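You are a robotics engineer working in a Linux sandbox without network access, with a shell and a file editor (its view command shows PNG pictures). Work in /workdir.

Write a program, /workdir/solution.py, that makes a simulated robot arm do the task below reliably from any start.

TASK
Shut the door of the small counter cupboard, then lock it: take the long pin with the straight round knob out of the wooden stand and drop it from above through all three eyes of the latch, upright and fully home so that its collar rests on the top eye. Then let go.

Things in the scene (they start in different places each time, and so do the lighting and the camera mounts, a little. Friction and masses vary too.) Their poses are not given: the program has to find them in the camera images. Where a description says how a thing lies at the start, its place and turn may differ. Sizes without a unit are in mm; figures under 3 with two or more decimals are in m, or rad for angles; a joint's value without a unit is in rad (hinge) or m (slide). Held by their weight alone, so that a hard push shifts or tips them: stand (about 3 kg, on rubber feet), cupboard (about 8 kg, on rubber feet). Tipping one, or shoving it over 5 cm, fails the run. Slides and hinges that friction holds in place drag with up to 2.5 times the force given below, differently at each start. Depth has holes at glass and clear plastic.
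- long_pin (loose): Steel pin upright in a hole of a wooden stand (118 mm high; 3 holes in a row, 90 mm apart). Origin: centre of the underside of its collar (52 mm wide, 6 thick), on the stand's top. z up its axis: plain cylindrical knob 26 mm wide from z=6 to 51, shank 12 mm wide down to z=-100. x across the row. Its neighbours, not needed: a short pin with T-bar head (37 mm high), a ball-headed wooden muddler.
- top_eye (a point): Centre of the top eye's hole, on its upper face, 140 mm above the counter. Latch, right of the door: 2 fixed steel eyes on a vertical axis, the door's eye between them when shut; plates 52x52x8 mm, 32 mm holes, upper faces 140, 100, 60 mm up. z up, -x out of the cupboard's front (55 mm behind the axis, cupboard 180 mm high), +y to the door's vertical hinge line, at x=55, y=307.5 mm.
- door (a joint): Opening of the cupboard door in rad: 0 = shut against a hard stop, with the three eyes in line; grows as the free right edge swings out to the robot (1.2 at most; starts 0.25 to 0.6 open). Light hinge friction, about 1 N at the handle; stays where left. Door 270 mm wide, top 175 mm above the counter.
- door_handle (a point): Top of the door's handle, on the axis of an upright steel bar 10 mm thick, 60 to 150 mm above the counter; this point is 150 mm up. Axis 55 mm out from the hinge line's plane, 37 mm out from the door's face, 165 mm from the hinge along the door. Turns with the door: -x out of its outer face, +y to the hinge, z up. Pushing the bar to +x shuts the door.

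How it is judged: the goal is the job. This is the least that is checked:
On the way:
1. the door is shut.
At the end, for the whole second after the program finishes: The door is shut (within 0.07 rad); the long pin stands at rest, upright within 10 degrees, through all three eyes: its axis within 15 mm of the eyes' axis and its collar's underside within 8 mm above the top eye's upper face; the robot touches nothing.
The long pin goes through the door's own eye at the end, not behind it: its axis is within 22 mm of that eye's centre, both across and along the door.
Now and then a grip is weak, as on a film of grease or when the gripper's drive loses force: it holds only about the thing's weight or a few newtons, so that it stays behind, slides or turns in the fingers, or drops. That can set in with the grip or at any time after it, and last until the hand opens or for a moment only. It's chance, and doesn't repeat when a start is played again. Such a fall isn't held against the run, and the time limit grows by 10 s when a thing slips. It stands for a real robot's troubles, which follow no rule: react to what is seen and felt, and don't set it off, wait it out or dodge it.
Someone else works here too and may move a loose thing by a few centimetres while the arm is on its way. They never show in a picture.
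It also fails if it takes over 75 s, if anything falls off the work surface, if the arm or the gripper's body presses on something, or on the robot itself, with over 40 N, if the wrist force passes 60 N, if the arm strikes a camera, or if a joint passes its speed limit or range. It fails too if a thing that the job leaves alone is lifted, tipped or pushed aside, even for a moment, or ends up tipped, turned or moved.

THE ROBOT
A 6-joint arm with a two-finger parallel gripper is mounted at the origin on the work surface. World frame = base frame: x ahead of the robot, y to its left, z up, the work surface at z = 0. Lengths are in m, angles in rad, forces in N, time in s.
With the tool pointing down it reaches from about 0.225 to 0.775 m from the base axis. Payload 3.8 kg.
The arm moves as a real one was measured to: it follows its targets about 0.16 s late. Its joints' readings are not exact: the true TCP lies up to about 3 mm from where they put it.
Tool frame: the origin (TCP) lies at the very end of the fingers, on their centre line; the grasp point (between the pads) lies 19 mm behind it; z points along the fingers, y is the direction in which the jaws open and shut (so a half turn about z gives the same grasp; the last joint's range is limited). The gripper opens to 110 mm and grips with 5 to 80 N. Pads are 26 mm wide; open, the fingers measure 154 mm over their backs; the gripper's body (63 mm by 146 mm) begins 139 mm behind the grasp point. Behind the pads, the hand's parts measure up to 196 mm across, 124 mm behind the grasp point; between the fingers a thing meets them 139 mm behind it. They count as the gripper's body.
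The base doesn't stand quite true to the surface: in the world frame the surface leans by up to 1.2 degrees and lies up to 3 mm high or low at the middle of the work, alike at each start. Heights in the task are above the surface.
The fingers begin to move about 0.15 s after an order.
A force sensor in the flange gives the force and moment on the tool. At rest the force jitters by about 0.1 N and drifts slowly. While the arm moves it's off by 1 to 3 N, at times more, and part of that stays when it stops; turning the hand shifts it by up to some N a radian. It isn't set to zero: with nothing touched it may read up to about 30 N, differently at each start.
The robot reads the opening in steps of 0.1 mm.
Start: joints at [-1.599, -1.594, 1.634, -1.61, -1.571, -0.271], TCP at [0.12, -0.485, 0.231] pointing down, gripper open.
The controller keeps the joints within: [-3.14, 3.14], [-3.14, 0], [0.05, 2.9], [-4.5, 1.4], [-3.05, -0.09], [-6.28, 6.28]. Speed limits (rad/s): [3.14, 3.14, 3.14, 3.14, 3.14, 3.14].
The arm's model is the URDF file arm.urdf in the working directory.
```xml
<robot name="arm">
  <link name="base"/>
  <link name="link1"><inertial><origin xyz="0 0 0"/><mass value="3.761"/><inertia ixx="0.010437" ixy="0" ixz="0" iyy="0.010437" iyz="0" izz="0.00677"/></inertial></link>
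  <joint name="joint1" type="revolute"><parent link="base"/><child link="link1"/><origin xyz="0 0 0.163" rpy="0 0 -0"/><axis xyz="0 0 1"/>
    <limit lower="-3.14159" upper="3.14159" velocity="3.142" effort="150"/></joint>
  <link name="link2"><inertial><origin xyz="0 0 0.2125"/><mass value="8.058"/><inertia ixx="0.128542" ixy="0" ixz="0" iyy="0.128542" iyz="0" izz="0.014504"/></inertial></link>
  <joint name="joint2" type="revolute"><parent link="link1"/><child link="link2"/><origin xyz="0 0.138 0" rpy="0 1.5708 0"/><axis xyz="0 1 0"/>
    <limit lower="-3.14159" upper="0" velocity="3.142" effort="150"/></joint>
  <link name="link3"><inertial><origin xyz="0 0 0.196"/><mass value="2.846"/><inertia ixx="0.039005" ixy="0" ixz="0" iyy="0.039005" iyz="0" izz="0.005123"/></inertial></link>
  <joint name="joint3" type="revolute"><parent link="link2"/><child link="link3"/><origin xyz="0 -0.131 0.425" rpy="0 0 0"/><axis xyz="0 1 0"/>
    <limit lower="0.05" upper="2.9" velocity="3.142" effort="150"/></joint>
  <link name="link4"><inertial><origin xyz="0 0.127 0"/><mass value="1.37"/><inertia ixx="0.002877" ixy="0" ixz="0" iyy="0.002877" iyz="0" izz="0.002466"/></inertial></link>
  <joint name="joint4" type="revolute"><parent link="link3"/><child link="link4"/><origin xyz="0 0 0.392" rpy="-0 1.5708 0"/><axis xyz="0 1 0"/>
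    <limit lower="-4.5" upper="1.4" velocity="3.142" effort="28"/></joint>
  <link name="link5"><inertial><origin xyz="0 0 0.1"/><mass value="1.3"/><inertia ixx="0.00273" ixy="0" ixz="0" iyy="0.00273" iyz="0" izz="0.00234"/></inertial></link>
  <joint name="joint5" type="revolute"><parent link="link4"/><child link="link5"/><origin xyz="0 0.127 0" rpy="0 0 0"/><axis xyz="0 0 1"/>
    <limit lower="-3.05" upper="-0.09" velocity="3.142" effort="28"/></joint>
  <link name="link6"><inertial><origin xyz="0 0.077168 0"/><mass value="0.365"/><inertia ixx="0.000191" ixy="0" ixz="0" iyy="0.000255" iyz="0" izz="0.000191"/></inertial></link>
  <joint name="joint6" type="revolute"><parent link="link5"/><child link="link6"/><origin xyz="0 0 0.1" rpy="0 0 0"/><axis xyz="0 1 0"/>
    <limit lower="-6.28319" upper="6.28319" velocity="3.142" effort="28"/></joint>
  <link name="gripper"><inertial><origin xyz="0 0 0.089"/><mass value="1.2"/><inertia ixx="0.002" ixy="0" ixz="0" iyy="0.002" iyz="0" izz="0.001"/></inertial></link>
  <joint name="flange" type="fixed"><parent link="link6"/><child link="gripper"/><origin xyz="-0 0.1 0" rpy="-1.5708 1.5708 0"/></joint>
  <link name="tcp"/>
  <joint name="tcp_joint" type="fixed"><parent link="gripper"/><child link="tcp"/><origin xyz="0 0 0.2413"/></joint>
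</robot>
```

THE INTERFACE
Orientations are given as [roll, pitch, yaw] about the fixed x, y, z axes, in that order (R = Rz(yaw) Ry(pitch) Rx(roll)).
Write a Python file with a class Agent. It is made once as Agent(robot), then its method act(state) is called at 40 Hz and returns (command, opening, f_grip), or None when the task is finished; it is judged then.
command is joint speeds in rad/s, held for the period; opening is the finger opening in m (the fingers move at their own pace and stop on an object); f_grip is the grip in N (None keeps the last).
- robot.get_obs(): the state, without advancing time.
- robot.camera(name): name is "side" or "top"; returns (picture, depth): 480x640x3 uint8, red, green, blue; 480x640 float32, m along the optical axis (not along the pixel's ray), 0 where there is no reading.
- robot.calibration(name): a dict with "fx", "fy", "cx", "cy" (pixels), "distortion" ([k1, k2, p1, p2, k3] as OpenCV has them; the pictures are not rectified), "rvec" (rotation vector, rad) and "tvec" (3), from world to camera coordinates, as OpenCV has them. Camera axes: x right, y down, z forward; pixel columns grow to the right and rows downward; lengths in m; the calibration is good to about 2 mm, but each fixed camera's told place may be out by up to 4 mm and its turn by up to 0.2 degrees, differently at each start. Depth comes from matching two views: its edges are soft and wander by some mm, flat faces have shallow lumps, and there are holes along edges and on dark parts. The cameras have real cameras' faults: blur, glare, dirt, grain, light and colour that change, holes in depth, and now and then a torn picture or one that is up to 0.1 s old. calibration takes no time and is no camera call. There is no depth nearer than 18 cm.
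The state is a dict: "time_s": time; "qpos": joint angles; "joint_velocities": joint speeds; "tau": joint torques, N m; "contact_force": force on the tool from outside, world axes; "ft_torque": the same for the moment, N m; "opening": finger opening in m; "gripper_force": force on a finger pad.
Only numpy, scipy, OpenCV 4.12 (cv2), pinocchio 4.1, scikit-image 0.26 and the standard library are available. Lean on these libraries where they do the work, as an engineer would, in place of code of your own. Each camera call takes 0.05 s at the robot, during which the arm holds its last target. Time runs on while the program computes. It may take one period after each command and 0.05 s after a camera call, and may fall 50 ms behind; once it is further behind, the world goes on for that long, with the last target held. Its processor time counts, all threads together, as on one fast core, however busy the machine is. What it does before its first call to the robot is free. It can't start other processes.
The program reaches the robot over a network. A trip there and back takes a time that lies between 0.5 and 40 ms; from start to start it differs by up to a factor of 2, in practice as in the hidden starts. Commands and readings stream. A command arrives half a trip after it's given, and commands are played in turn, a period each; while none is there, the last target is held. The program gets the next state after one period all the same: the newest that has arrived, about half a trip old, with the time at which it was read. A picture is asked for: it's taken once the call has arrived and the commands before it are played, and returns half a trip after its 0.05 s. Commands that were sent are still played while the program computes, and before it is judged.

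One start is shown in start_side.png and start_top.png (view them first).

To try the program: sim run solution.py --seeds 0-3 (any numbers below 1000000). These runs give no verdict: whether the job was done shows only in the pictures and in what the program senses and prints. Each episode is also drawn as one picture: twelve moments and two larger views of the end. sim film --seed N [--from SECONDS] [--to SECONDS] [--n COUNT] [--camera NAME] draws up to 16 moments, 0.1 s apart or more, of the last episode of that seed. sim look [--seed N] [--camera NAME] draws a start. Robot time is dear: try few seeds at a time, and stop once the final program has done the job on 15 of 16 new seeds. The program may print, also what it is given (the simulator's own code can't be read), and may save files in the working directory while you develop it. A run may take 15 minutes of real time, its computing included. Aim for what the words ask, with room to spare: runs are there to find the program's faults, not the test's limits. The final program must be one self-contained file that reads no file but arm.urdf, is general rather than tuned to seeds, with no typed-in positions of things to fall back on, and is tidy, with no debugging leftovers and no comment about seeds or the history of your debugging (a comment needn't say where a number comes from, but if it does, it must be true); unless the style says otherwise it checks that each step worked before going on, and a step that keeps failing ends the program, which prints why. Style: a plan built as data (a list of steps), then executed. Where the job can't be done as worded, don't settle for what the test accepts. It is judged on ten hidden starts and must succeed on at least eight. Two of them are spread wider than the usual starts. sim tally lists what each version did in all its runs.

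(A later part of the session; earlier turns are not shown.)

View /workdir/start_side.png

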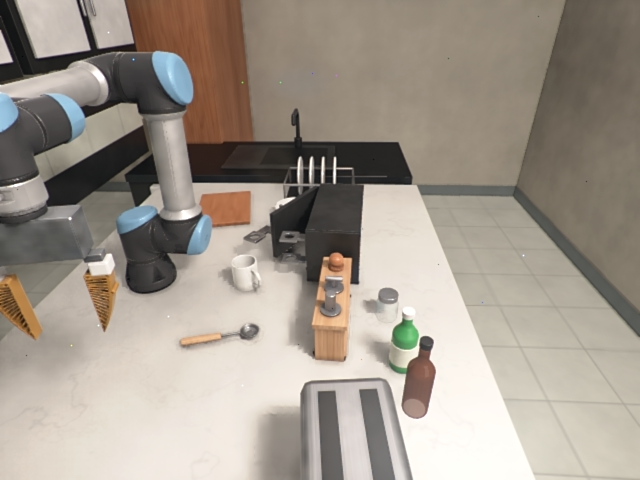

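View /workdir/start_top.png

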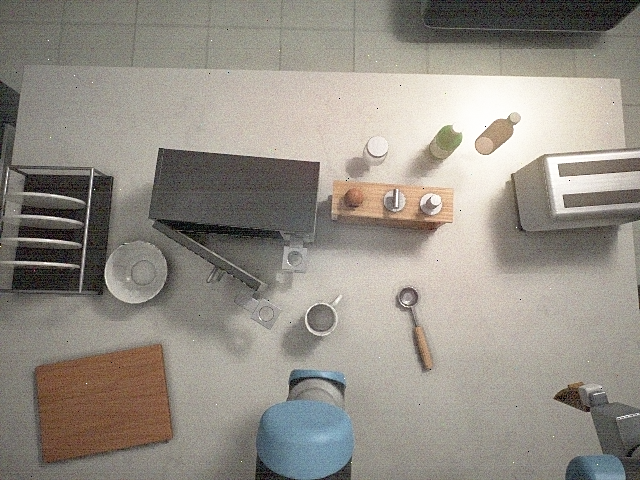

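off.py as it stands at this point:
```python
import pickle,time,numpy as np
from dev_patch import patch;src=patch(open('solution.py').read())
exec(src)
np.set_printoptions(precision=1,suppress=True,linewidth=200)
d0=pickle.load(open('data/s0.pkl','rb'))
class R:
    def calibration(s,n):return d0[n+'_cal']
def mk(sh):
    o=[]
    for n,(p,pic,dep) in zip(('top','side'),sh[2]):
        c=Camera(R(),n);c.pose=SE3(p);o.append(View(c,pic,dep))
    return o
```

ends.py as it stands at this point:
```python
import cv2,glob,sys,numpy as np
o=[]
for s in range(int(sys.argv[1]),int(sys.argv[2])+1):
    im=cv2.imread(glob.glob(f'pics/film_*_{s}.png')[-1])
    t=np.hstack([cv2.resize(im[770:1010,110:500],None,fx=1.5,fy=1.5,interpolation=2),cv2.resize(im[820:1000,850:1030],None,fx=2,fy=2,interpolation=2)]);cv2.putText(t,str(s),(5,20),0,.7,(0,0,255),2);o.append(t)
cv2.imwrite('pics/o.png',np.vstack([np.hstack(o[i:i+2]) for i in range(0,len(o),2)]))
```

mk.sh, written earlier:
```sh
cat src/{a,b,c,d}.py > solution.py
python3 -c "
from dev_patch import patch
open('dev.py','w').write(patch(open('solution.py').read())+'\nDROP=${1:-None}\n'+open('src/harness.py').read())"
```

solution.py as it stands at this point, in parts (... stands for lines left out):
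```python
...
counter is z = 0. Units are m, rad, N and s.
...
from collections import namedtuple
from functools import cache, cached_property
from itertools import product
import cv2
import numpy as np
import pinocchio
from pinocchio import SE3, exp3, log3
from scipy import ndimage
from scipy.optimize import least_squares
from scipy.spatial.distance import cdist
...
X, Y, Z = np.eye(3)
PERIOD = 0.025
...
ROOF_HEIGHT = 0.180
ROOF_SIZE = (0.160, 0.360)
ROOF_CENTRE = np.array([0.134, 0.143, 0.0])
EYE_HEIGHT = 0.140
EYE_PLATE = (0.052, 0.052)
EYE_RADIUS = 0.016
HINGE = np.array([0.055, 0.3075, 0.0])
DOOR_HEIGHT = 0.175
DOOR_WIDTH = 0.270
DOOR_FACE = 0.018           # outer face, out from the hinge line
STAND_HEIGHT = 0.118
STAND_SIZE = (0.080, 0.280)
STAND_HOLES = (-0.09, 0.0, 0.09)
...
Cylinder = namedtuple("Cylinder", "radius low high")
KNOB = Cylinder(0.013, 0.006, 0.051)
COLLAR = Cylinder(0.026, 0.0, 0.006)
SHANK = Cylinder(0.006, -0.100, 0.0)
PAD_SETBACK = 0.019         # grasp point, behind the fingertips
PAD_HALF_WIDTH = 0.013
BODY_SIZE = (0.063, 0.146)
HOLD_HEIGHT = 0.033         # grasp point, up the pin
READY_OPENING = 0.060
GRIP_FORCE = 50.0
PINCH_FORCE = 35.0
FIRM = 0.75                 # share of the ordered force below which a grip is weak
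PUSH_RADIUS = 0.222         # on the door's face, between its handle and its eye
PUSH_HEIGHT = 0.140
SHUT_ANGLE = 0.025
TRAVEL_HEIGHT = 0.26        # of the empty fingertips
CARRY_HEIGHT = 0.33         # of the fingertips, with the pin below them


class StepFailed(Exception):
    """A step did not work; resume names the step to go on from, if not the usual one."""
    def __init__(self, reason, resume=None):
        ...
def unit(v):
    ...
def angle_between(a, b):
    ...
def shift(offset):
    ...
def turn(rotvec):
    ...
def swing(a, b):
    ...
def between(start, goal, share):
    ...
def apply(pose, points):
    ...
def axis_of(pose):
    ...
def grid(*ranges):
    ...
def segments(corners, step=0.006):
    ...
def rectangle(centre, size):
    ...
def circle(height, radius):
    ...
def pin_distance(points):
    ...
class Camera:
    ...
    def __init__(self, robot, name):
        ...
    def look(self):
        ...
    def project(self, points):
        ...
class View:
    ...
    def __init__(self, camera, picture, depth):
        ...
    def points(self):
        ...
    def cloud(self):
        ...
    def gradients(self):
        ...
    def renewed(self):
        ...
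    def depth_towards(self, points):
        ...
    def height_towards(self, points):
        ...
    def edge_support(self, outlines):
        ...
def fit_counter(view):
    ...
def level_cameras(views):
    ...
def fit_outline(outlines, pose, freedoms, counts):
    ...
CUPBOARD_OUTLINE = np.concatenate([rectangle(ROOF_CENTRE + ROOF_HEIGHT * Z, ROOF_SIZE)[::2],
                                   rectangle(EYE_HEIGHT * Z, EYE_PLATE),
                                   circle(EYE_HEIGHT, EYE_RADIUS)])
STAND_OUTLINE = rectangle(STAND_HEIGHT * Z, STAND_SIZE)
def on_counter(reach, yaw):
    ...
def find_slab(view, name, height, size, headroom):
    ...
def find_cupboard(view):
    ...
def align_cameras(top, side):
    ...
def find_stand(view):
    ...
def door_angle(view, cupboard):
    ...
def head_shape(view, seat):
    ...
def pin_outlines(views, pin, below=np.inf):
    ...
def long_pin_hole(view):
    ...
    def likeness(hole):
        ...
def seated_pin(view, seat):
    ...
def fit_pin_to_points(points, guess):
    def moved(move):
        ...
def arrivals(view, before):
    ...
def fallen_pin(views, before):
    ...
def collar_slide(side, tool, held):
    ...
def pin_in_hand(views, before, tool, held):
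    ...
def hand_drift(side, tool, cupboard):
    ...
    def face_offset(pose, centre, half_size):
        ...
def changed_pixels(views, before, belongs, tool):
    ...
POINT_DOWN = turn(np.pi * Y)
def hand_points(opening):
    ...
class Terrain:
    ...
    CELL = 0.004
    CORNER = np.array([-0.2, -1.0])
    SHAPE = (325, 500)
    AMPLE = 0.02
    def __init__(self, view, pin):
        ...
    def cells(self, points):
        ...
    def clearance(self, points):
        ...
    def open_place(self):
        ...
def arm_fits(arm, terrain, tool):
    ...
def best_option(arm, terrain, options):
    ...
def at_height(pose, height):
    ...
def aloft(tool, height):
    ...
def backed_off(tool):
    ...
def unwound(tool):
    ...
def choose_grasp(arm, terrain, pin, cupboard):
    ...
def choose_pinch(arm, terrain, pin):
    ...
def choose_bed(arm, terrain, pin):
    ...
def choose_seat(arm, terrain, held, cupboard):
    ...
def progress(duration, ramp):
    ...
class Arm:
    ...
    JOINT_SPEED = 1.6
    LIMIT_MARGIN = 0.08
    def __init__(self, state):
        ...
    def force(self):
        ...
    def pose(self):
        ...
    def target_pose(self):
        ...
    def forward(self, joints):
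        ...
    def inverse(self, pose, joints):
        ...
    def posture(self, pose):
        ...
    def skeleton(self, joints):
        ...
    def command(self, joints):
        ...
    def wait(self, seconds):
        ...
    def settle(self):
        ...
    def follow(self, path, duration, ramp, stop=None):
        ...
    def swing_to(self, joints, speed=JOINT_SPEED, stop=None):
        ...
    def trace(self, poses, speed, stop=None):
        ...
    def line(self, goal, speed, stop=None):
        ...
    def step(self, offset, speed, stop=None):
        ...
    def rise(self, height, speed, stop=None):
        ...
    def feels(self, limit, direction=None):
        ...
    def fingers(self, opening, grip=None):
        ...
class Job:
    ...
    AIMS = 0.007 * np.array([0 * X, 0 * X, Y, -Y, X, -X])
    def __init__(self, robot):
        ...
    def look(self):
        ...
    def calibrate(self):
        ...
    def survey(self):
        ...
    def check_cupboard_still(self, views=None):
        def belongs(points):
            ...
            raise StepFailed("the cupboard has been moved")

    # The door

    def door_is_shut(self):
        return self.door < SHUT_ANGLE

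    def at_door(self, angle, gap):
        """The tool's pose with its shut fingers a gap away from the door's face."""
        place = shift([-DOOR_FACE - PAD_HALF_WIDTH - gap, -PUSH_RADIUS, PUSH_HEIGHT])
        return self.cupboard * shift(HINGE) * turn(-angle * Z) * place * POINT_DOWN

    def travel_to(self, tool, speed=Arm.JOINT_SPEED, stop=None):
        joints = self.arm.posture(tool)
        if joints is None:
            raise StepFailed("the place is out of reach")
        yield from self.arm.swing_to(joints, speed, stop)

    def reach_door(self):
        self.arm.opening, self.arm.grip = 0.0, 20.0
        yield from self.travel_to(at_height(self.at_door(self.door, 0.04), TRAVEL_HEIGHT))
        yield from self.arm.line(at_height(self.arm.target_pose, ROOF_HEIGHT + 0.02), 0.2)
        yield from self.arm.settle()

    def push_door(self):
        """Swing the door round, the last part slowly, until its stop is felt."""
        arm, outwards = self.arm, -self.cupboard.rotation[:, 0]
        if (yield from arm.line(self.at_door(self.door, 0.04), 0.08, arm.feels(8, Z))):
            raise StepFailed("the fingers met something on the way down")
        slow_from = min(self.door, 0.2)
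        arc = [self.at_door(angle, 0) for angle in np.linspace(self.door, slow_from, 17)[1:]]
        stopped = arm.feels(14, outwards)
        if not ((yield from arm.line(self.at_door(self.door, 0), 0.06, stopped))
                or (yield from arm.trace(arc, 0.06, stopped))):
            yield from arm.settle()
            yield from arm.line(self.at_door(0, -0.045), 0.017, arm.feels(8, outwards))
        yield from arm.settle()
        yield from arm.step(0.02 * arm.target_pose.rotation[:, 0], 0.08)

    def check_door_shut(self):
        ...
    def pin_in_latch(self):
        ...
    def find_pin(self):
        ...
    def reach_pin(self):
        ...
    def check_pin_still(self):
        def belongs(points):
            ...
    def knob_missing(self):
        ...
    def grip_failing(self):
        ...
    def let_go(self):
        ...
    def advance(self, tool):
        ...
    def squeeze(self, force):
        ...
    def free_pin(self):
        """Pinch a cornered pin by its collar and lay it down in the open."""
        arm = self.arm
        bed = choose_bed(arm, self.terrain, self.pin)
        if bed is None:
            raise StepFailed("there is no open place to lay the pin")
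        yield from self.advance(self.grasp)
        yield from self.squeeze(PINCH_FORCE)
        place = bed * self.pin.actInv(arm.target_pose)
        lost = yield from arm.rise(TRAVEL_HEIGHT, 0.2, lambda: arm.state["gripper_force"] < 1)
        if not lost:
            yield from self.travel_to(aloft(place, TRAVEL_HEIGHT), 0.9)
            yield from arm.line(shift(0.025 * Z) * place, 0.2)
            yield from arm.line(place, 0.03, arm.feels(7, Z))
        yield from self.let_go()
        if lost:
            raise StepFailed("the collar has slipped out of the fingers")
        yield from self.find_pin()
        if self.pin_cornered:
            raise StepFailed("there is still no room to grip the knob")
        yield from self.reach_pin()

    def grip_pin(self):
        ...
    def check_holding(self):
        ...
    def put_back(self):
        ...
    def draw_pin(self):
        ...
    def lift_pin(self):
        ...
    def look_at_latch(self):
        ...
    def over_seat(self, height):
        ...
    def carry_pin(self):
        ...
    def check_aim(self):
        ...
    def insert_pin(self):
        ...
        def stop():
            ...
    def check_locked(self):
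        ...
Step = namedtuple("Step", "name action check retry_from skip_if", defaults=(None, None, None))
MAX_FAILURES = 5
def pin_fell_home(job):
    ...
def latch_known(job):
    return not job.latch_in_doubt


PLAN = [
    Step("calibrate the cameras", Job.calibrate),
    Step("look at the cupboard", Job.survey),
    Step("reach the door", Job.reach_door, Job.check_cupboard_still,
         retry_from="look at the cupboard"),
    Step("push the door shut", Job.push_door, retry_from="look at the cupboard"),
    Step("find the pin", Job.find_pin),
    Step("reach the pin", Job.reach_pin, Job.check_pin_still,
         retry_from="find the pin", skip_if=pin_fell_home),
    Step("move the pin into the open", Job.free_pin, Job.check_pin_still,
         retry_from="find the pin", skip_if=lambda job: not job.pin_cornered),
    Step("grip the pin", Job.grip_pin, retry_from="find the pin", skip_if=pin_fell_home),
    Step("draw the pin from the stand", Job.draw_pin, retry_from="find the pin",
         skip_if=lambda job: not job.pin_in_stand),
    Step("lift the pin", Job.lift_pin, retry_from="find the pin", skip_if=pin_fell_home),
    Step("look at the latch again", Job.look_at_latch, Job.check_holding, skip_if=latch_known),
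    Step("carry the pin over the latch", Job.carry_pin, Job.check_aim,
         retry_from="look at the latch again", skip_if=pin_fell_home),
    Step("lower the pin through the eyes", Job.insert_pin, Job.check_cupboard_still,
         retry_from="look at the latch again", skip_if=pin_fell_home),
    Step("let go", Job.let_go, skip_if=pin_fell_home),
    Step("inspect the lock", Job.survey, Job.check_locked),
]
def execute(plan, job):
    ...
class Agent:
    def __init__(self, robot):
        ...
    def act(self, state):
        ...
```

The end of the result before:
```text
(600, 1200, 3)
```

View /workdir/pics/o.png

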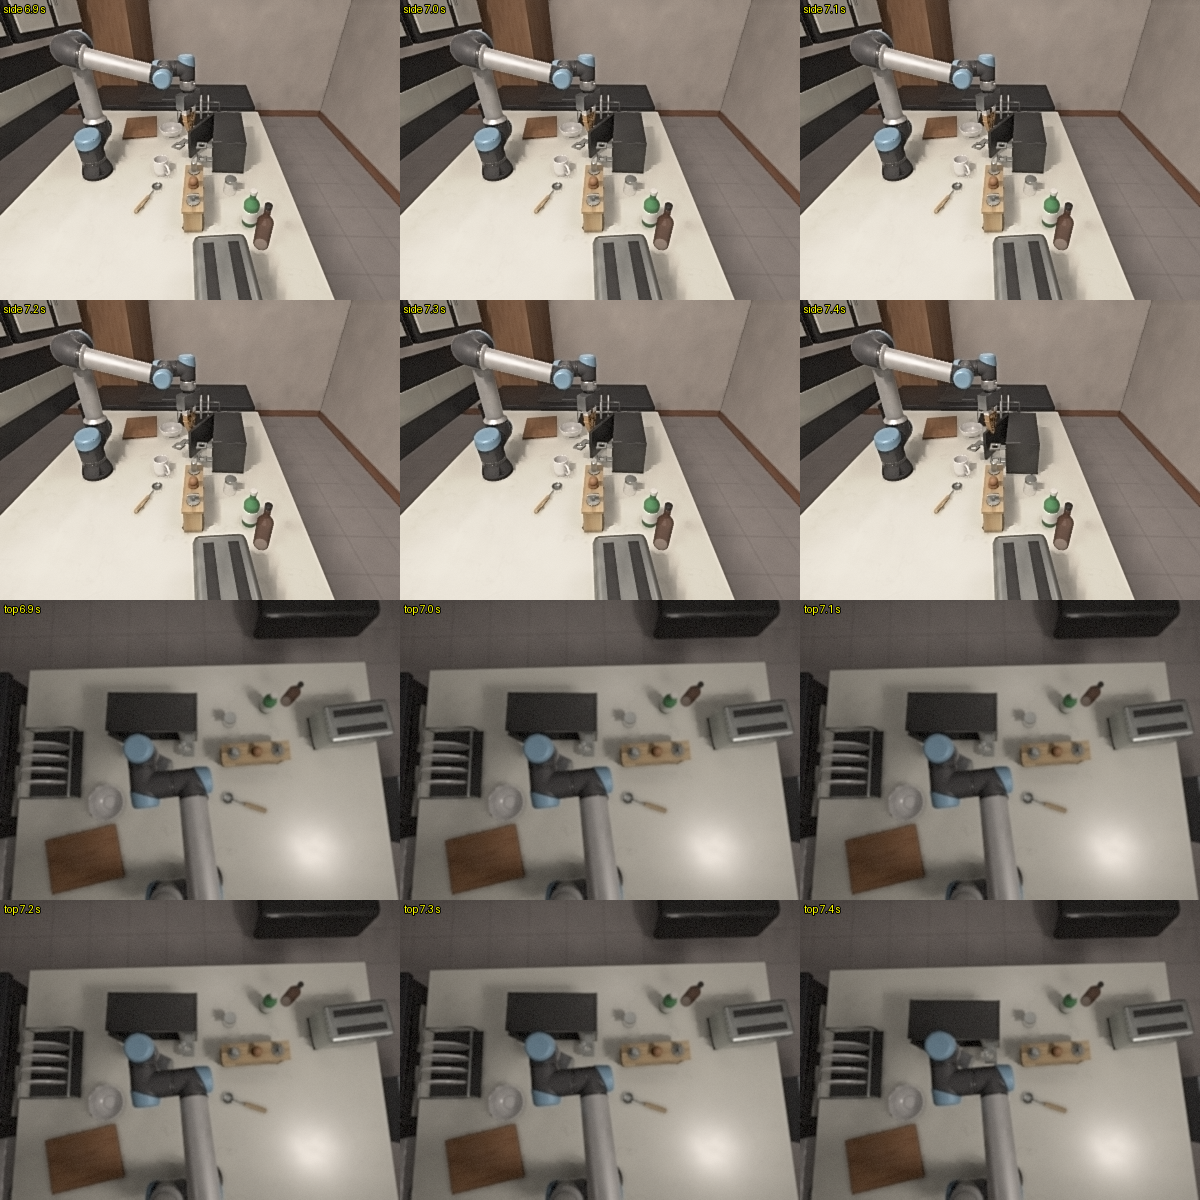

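```bash
cd /workdir; cat > t10.py <<'E'
from off import *
for f,t in(('59152',5.3),('2672',5.4),('103791',5.9),('901088',9.5)):
    log,sh=pickle.load(open(f'data/r_{f}.pkl','rb'));a=find_cupboard(mk(sh[1])[0]);b=find_cupboard(mk(sh[-1])[0]);L=[l for l in log if t-.15<l[1]<t+.25];F=np.array([l[8:11] for l in L]);F-=F[0]
    print(f,a.actInv(b).translation*1e3,'tcp',a.actInv(np.array(L[5][2:5]))*1e3,'door %.2f'%door_angle(mk(sh[1])[0],a),F[np.linalg.norm(F,axis=1).argmax()])
E
python3 t10.py
cat > doortest.py <<'E'
import sys
op,h=sys.argv[1:3]
s=open('solution.py').read()
s=s.replace("-DOOR_FACE - PAD_HALF_WIDTH - gap, -PUSH_RADIUS, PUSH_HEIGHT])",f"-DOOR_FACE - {op}/2 - 0.016 - gap, -PUSH_RADIUS, {h}]) * turn(np.pi/2*Z)").replace("grip = 0.0, 20.0",f"grip = {op}, 20.0").replace("0.02 * arm.target_pose.rotation[:, 0]","0.02*outwards")
s+='''
PLAN=PLAN[:4]
_A=Agent
class Agent(_A):
    f=None
    def act(s,st):
        f=st['contact_force']
        if s.f is not None and st['time_s']>4 and np.linalg.norm(f-s.f)>4: print(round(st['time_s'],2),(f-s.f).round(1),round(st['opening'],4),round(st['gripper_force'],1),(s.job.cupboard.actInv(s.job.arm.pose).translation*1e3).round())
        s.f=f;return _A.act(s,st)
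'''
open('door.py','w').write(s)
E
python3 doortest.py 0.03 0.14; sim run door.py --seeds 1004
```

```text
59152 [-19.2  15.7   0. ] tcp [-97.7 131.4 150.7] door 0.40 [-1.4  0.8  0. ]
2672 [20.8 19.   0. ] tcp [-112.   144.9  147.9] door 0.49 [ 0.6 -0.2 -1.7]
103791 [-30.1 -15.    0. ] tcp [-101.   136.3  140. ] door 0.45 [ 0.1  1.8 -1.1]
901088 [18.9 -7.8  0. ] tcp [ -1.7  91.9 140. ] door 0.46 [-0.7 -1.  -0.6]
seed 1004: ran (12.71 s, 0.07 s of it while the program computed)
  peaks (forces smoothed over 0.04 s; joint_speed as a share of its limit): {'wrist_N': 14.63, 'joint_speed': 0.51}; upsets: ['cupboard was moved 32 mm at 7.6 s']
  printed:
    7.59 [11.4  1.8 -5.9] 0.03 860.4 [-66. 115. 140.]
    7.62 [-9.8 -2.4  6.9] 0.03 0.7 [-65. 114. 140.]
    11.34 [ 4.4  0.9 -0.8] 0.03 1.0 [-19.  95. 140.]
    Done: the door is shut and the pin is home in the latch.
seed 1004 drawn, picture: /workdir/pics/film_47_1004.png
1 run
```

```bash
cd /workdir; python3 doortest.py 0.10 0.14; for s in 20 24; do sim run door.py --seeds $s| grep -v drawn; done;  python3 doortest.py 0.0 0.14; sim run door.py --seeds 1004 | grep -v drawn
```

```text
seed 20: ran (12.74 s, 0.06 s of it while the program computed)
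  peaks (forces smoothed over 0.04 s; joint_speed as a share of its limit): {'wrist_N': 13.29, 'joint_speed': 0.51}; upsets: ['cupboard was moved 26 mm at 7.0 s']
  printed:
    Done: the door is shut and the pin is home in the latch.
1 run
seed 24: ran (12.43 s, 0.07 s of it while the program computed)
  peaks (forces smoothed over 0.04 s; joint_speed as a share of its limit): {'wrist_N': 14.38, 'joint_speed': 0.51}; upsets: ['cupboard was moved 35 mm at 7.5 s']
  printed:
    7.49 [ 2.7 -1.7 29.8] 0.1 941.7 [-99. 127. 140.]
    7.52 [  2.5   1.8 -24.9] 0.1 1.4 [-98. 126. 140.]
    7.54 [-2.9 -1.2 -3.5] 0.1 0.0 [-95. 124. 141.]
    Done: the door is shut and the pin is home in the latch.
1 run
seed 1004: ran (12.27 s, 0.18 s of it while the program computed)
  peaks (forces smoothed over 0.04 s; joint_speed as a share of its limit): {'wrist_N': 19.23, 'joint_speed': 0.51}; upsets: ['cupboard was moved 32 mm at 7.4 s']
  printed:
    7.42 [ 1.2  4.  -4.5] 0.0099 18.1 [-66. 118. 140.]
    7.45 [ 0.7 -4.1  4.1] 0.0166 17.1 [-65. 118. 140.]
    7.47 [ 0.4  4.7 -0.5] 0.0169 20.0 [-63. 117. 140.]
    Done: the door is shut and the pin is home in the latch.
1 run
```

```bash
cd /workdir; python3 - <<'E'
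def edit(f,*prs):
    s=open(f).read()
    for a,b in prs:
        assert a in s,a
        s=s.replace(a,b)
    open(f,'w').write(s)
edit('src/a.py',("SHUT_ANGLE =","PUSH_OPENING = 0.030        # more than the door's thickness, so that it is never clamped\nFINGER_THICKNESS = 0.012    # where the door's top edge meets it\nSHUT_ANGLE ="))
s=open('src/d.py').read();a=s.index("    def at_door");b=s.index("    def travel_to")
open('src/d.py','w').write(s[:a]+'''    def at_door(self, angle, gap):
        """The tool's pose with one finger's back a gap away from the door's face.

        The jaws face the door because that way the finger is thinnest and can give
        way, should the cupboard be shoved against it.
        """
        out = DOOR_FACE + gap + FINGER_THICKNESS + PUSH_OPENING / 2
        place = shift([-out, -PUSH_RADIUS, PUSH_HEIGHT]) * turn(np.pi / 2 * Z)
        return self.cupboard * shift(HINGE) * turn(-angle * Z) * place * POINT_DOWN

'''+s[b:])
edit('src/d.py',("grip = 0.0, 20.0","grip = PUSH_OPENING, 20.0"),("0.02 * arm.target_pose.rotation[:, 0]","0.02 * arm.target_pose.rotation[:, 1]"),
("        yield from self.reach_pin()\n","        if not self.pin_home:\n            yield from self.reach_pin()\n            self.check_pin_still()\n"),("Job.free_pin, Job.check_pin_still,","Job.free_pin,"))
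E
bash mk.sh; md5sum solution.py; sim run solution.py --seeds 1004 | grep -v drawn; sim run solution.py --seeds 2000-2007 | grep -v drawn; python3 ends.py 2000 2007
```

View /workdir/pics/o.png

```text
01811783cf207a9ddf117489e11d3761  solution.py
seed 1004: ran (49.18 s, 0.57 s of it while the program computed)
  peaks (forces smoothed over 0.04 s; joint_speed as a share of its limit): {'wrist_N': 15.31, 'joint_speed': 0.51}; upsets: ['cupboard was moved 32 mm at 7.7 s']
  printed:
    13.8 s: 'find the pin' failed: the door is 0.20 rad open
    Done: the door is shut and the pin is home in the latch.
1 run
seed 2000: ran (37.79 s, 0.54 s of it while the program computed)
  peaks (forces smoothed over 0.04 s; joint_speed as a share of its limit): {'wrist_N': 15.83, 'joint_speed': 0.51}; upsets: ['cupboard was moved 18 mm at 5.5 s']
  printed:
    Done: the door is shut and the pin is home in the latch.
seed 2001: ran (37.43 s, 0.58 s of it while the program computed)
  peaks (forces smoothed over 0.04 s; joint_speed as a share of its limit): {'wrist_N': 18.2, 'joint_speed': 0.51}
  printed:
    Done: the door is shut and the pin is home in the latch.
seed 2002: ran (36.33 s, 0.57 s of it while the program computed)
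  peaks (forces smoothed over 0.04 s; joint_speed as a share of its limit): {'wrist_N': 16.06, 'joint_speed': 0.52}
  printed:
    Done: the door is shut and the pin is home in the latch.
seed 2003: ran (37.94 s, 0.58 s of it while the program computed)
  peaks (forces smoothed over 0.04 s; joint_speed as a share of its limit): {'wrist_N': 15.88, 'joint_speed': 0.51}
  printed:
    Done: the door is shut and the pin is home in the latch.
seed 2004: ran (37.52 s, 0.38 s of it while the program computed)
  peaks (forces smoothed over 0.04 s; joint_speed as a share of its limit): {'wrist_N': 16.61, 'joint_speed': 0.51}; upsets: ['cupboard was moved 35 mm at 6.0 s']
  printed:
    Done: the door is shut and the pin is home in the latch.
seed 2005: ran (37.03 s, 0.35 s of it while the program computed)
  peaks (forces smoothed over 0.04 s; joint_speed as a share of its limit): {'wrist_N': 16.13, 'joint_speed': 0.52}; upsets: ['cupboard was moved 27 mm at 10.0 s']
  printed:
    Done: the door is shut and the pin is home in the latch.
seed 2006: ran (37.09 s, 0.65 s of it while the program computed)
  peaks (forces smoothed over 0.04 s; joint_speed as a share of its limit): {'wrist_N': 15.36, 'joint_speed': 0.51}; upsets: ['cupboard was moved 24 mm at 6.1 s']
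  printed:
    Done: the door is shut and the pin is home in the latch.
seed 2007: ran (37.2 s, 0.47 s of it while the program computed)
  peaks (forces smoothed over 0.04 s; joint_speed as a share of its limit): {'wrist_N': 17.01, 'joint_speed': 0.52}; upsets: ['cupboard was moved 34 mm at 6.0 s']
  printed:
    Done: the door is shut and the pin is home in the latch.
8 run
```

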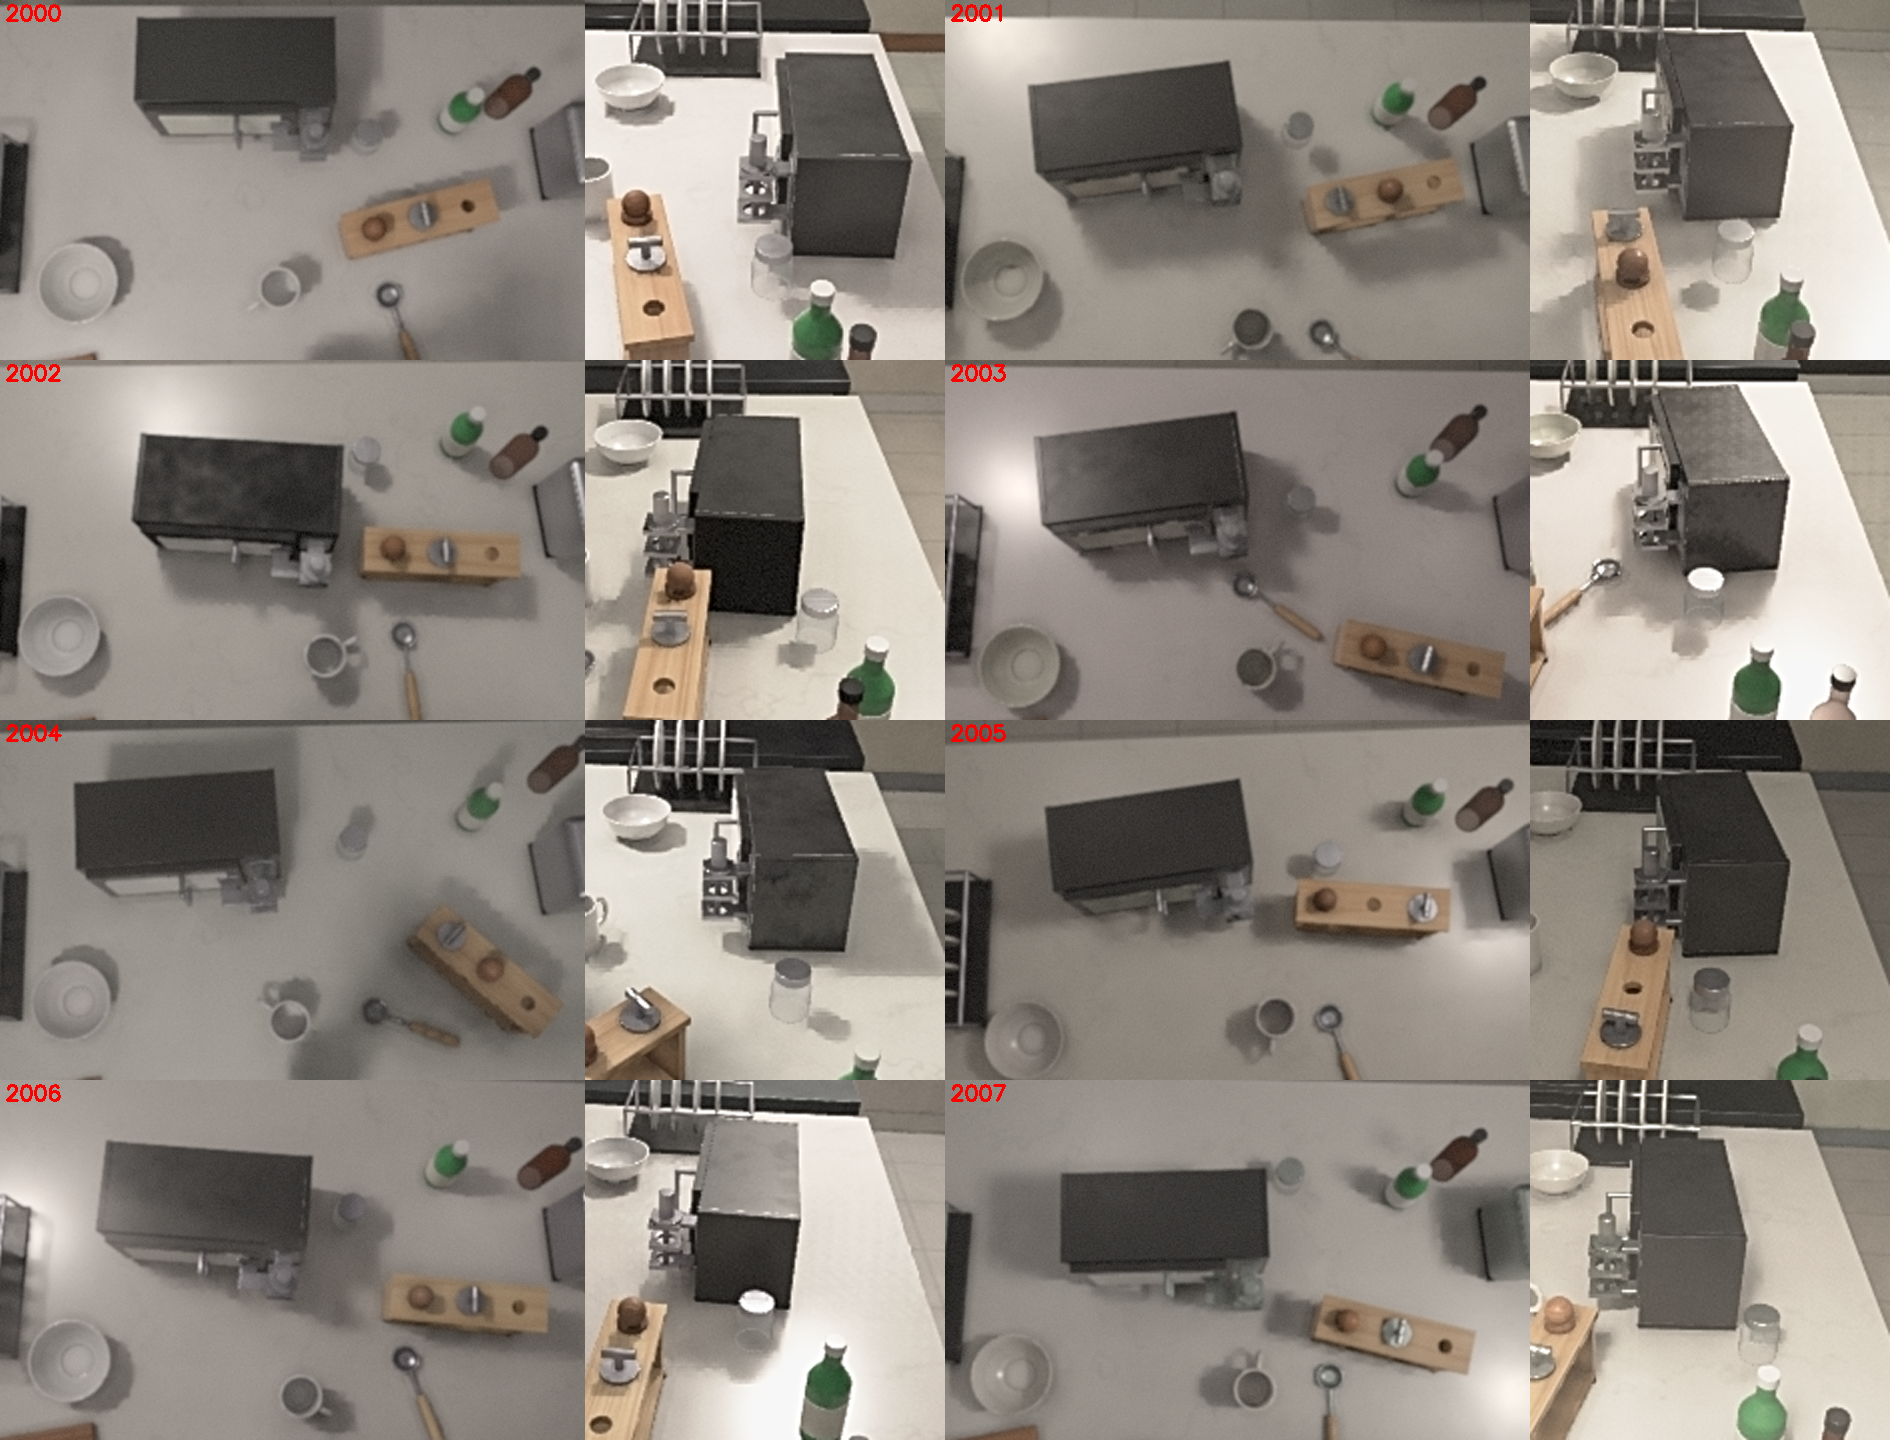

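```bash
cd /workdir; sim run solution.py --seeds 2008-2015 | grep -v drawn; python3 ends.py 2008 2015; md5sum solution.py; sim tally
```

View /workdir/pics/o.png

```text
seed 2008: ran (36.58 s, 0.4 s of it while the program computed)
  peaks (forces smoothed over 0.04 s; joint_speed as a share of its limit): {'wrist_N': 15.27, 'joint_speed': 0.51}
  printed:
    Done: the door is shut and the pin is home in the latch.
seed 2009: ran (34.43 s, 0.55 s of it while the program computed)
  peaks (forces smoothed over 0.04 s; joint_speed as a share of its limit): {'wrist_N': 14.65, 'joint_speed': 0.51}; upsets: ['cupboard was moved 31 mm at 6.0 s']
  printed:
    Done: the door is shut and the pin is home in the latch.
seed 2010: ran (37.27 s, 0.39 s of it while the program computed)
  peaks (forces smoothed over 0.04 s; joint_speed as a share of its limit): {'wrist_N': 15.03, 'joint_speed': 0.51}
  printed:
    Done: the door is shut and the pin is home in the latch.
seed 2011: ran (38.39 s, 0.59 s of it while the program computed)
  peaks (forces smoothed over 0.04 s; joint_speed as a share of its limit): {'wrist_N': 15.14, 'joint_speed': 0.51}; upsets: ['cupboard was moved 30 mm at 10.6 s']
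  printed:
    Done: the door is shut and the pin is home in the latch.
seed 2012: ran (37.84 s, 0.44 s of it while the program computed)
  peaks (forces smoothed over 0.04 s; joint_speed as a share of its limit): {'wrist_N': 17.5, 'joint_speed': 0.51}
  printed:
    Done: the door is shut and the pin is home in the latch.
seed 2013: ran (50.18 s, 0.54 s of it while the program computed)
  peaks (forces smoothed over 0.04 s; joint_speed as a share of its limit): {'wrist_N': 19.16, 'joint_speed': 0.51}; upsets: ['cupboard was moved 24 mm at 7.3 s']
  printed:
    14.6 s: 'find the pin' failed: the door is 0.18 rad open
    Done: the door is shut and the pin is home in the latch.
seed 2014: ran (36.3 s, 0.5 s of it while the program computed)
  peaks (forces smoothed over 0.04 s; joint_speed as a share of its limit): {'wrist_N': 54.2, 'joint_speed': 0.51}; upsets: ['cupboard was moved 28 mm at 7.7 s']
  printed:
    Done: the door is shut and the pin is home in the latch.
seed 2015: ran (38.16 s, 0.47 s of it while the program computed)
  peaks (forces smoothed over 0.04 s; joint_speed as a share of its limit): {'wrist_N': 15.67, 'joint_speed': 0.51}; upsets: ['cupboard was moved 31 mm at 6.2 s']
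  printed:
    20.1 s: the pads press with only 6 N
    Done: the door is shut and the pin is home in the latch.
8 run
01811783cf207a9ddf117489e11d3761  solution.py
versions 1-2: 15 runs
version 3, dev.py: 4 runs, on seeds 1-4; peak wrist force 28 N, highest fall 0 mm, largest shift of a thing to be left alone 0 mm
version 4, dev.py: 4 runs, on seeds 5-8; peak wrist force 18 N, highest fall 182 mm, largest shift of a thing to be left alone 0 mm
version 5, dev.py: 4 runs, on seeds 8-11; peak wrist force 18 N, highest fall 183 mm, largest shift of a thing to be left alone 12 mm
version 6, dev.py: 2 runs, on seeds 8,10; peak wrist force 17 N, highest fall 188 mm, largest shift of a thing to be left alone 2 mm
version 7, dev.py: 1 runs, on seeds 8; peak wrist force 17 N, highest fall 169 mm, largest shift of a thing to be left alone 11 mm
version 8, dev.py: 7 runs, on seeds 2,20-25; peak wrist force 18 N, highest fall 0 mm, largest shift of a thing to be left alone 0 mm
version 9, dev.py: 1 runs, on seeds 26; peak wrist force 19 N, highest fall 51 mm, largest shift of a thing to be left alone 0 mm
version 10, solution.py: 8 runs, on seeds 1000-1007; peak wrist force 76 N, highest fall 0 mm, largest shift of a thing to be left alone 0 mm
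version 11, door.py: 1 runs, on seeds 1004; peak wrist force 15 N, highest fall 0 mm, largest shift of a thing to be left alone 0 mm
version 12, door.py: 2 runs, on seeds 20,24; peak wrist force 14 N, highest fall 0 mm, largest shift of a thing to be left alone 0 mm
version 13, door.py: 1 runs, on seeds 1004; peak wrist force 19 N, highest fall 0 mm, largest shift of a thing to be left alone 0 mm
version 14, solution.py as it stands: 17 runs, on seeds 1004,2000-2015; peak wrist force 54 N, highest fall 0 mm, largest shift of a thing to be left alone 0 mm
```

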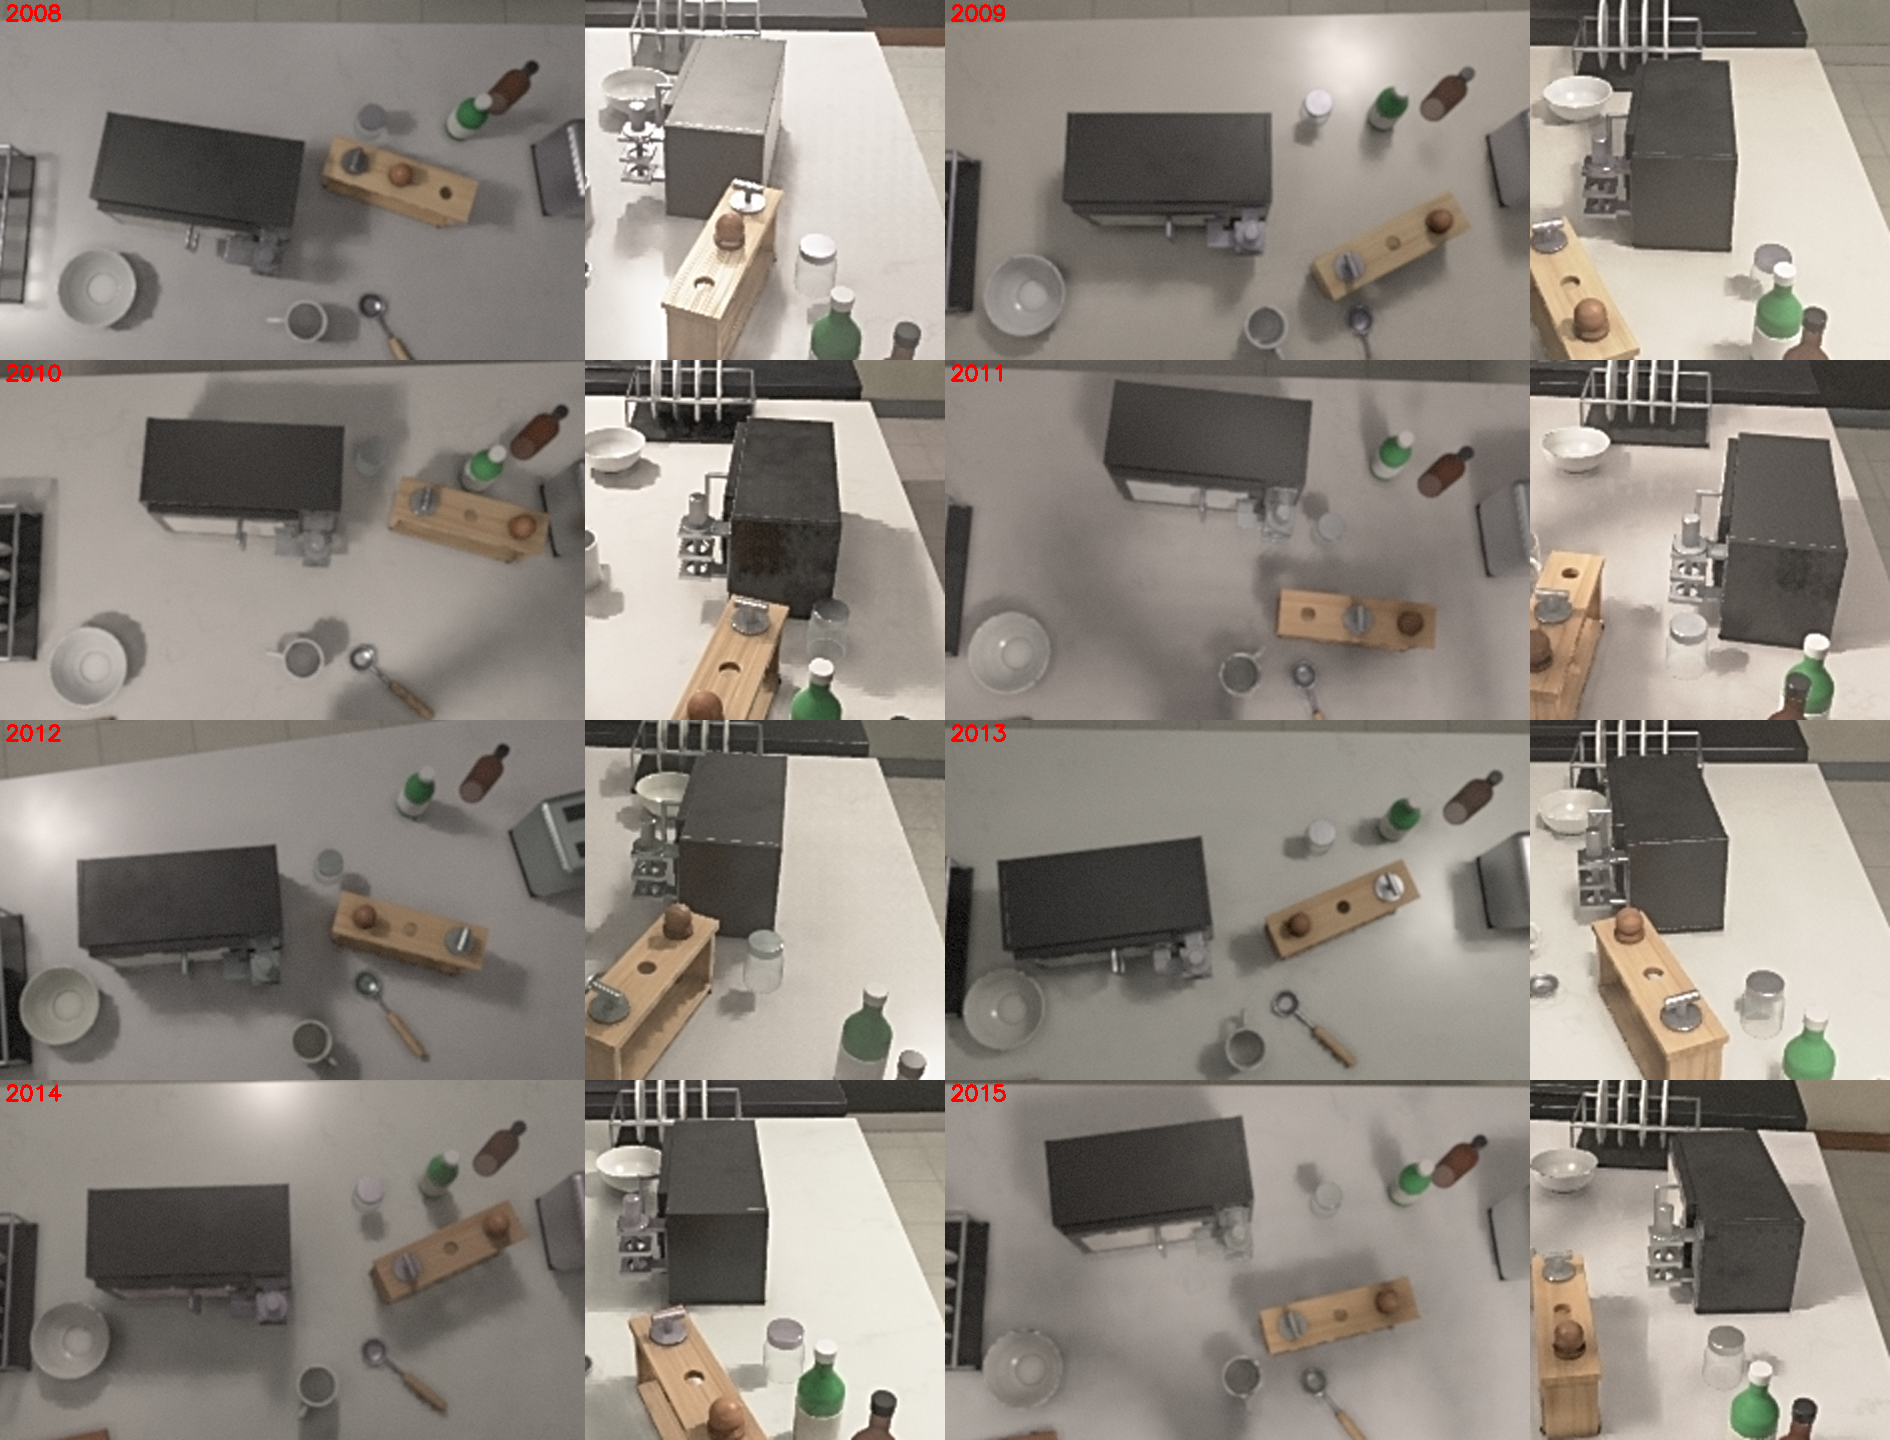

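```bash
cd /workdir; cat > t11.py <<'E'
from off import *
for f in('375919','20211'):
    log,sh=pickle.load(open(f'data/old/r_{f}.pkl','rb'));F=[s for s in sh if s[0]=='find the pin'];v=mk(F[1]);p=fallen_pin(v,mk(F[0]));cup=find_cupboard(v[0]);T=Terrain(v[0],p);arm=Arm(d0['st'])
    g=choose_pinch(arm,T,p);b=choose_bed(arm,T,p);print(b.translation*1e3,axis_of(b),arm.posture(b*p.actInv(g)),choose_grasp(arm,T,b,cup) is not None)
E
python3 t11.py; mkdir -p /tmp/dev; mv t*.py v*.py dev*.py door*.py ends.py off.py grab.py proto.py mk.sh src data __pycache__ /tmp/dev; ls; grep -niE 'seed|pickle|debug|open\(' solution.py; md5sum solution.py
```

```text
   blob 602 0.8 [741.8 -36.1  21. ] [ 96.  22. -19.]
[ 300. -320.   28.] [ 0.  -1.  -0.3] [-1.  -1.4  2.  -1.9 -1.7  2. ] True
   blob 492 0.9 [673.8 -19.3  21.3] [-97.  11.  20.]
[404. 196.  28.] [-0.4  0.9  0.2] [-0.  -1.7  2.3 -2.3 -1.4 -0.4] True
arm.urdf
pics
solution.py
start_side.png
start_top.png
01811783cf207a9ddf117489e11d3761  solution.py
mv: cannot stat '__pycache__': No such file or directory
```

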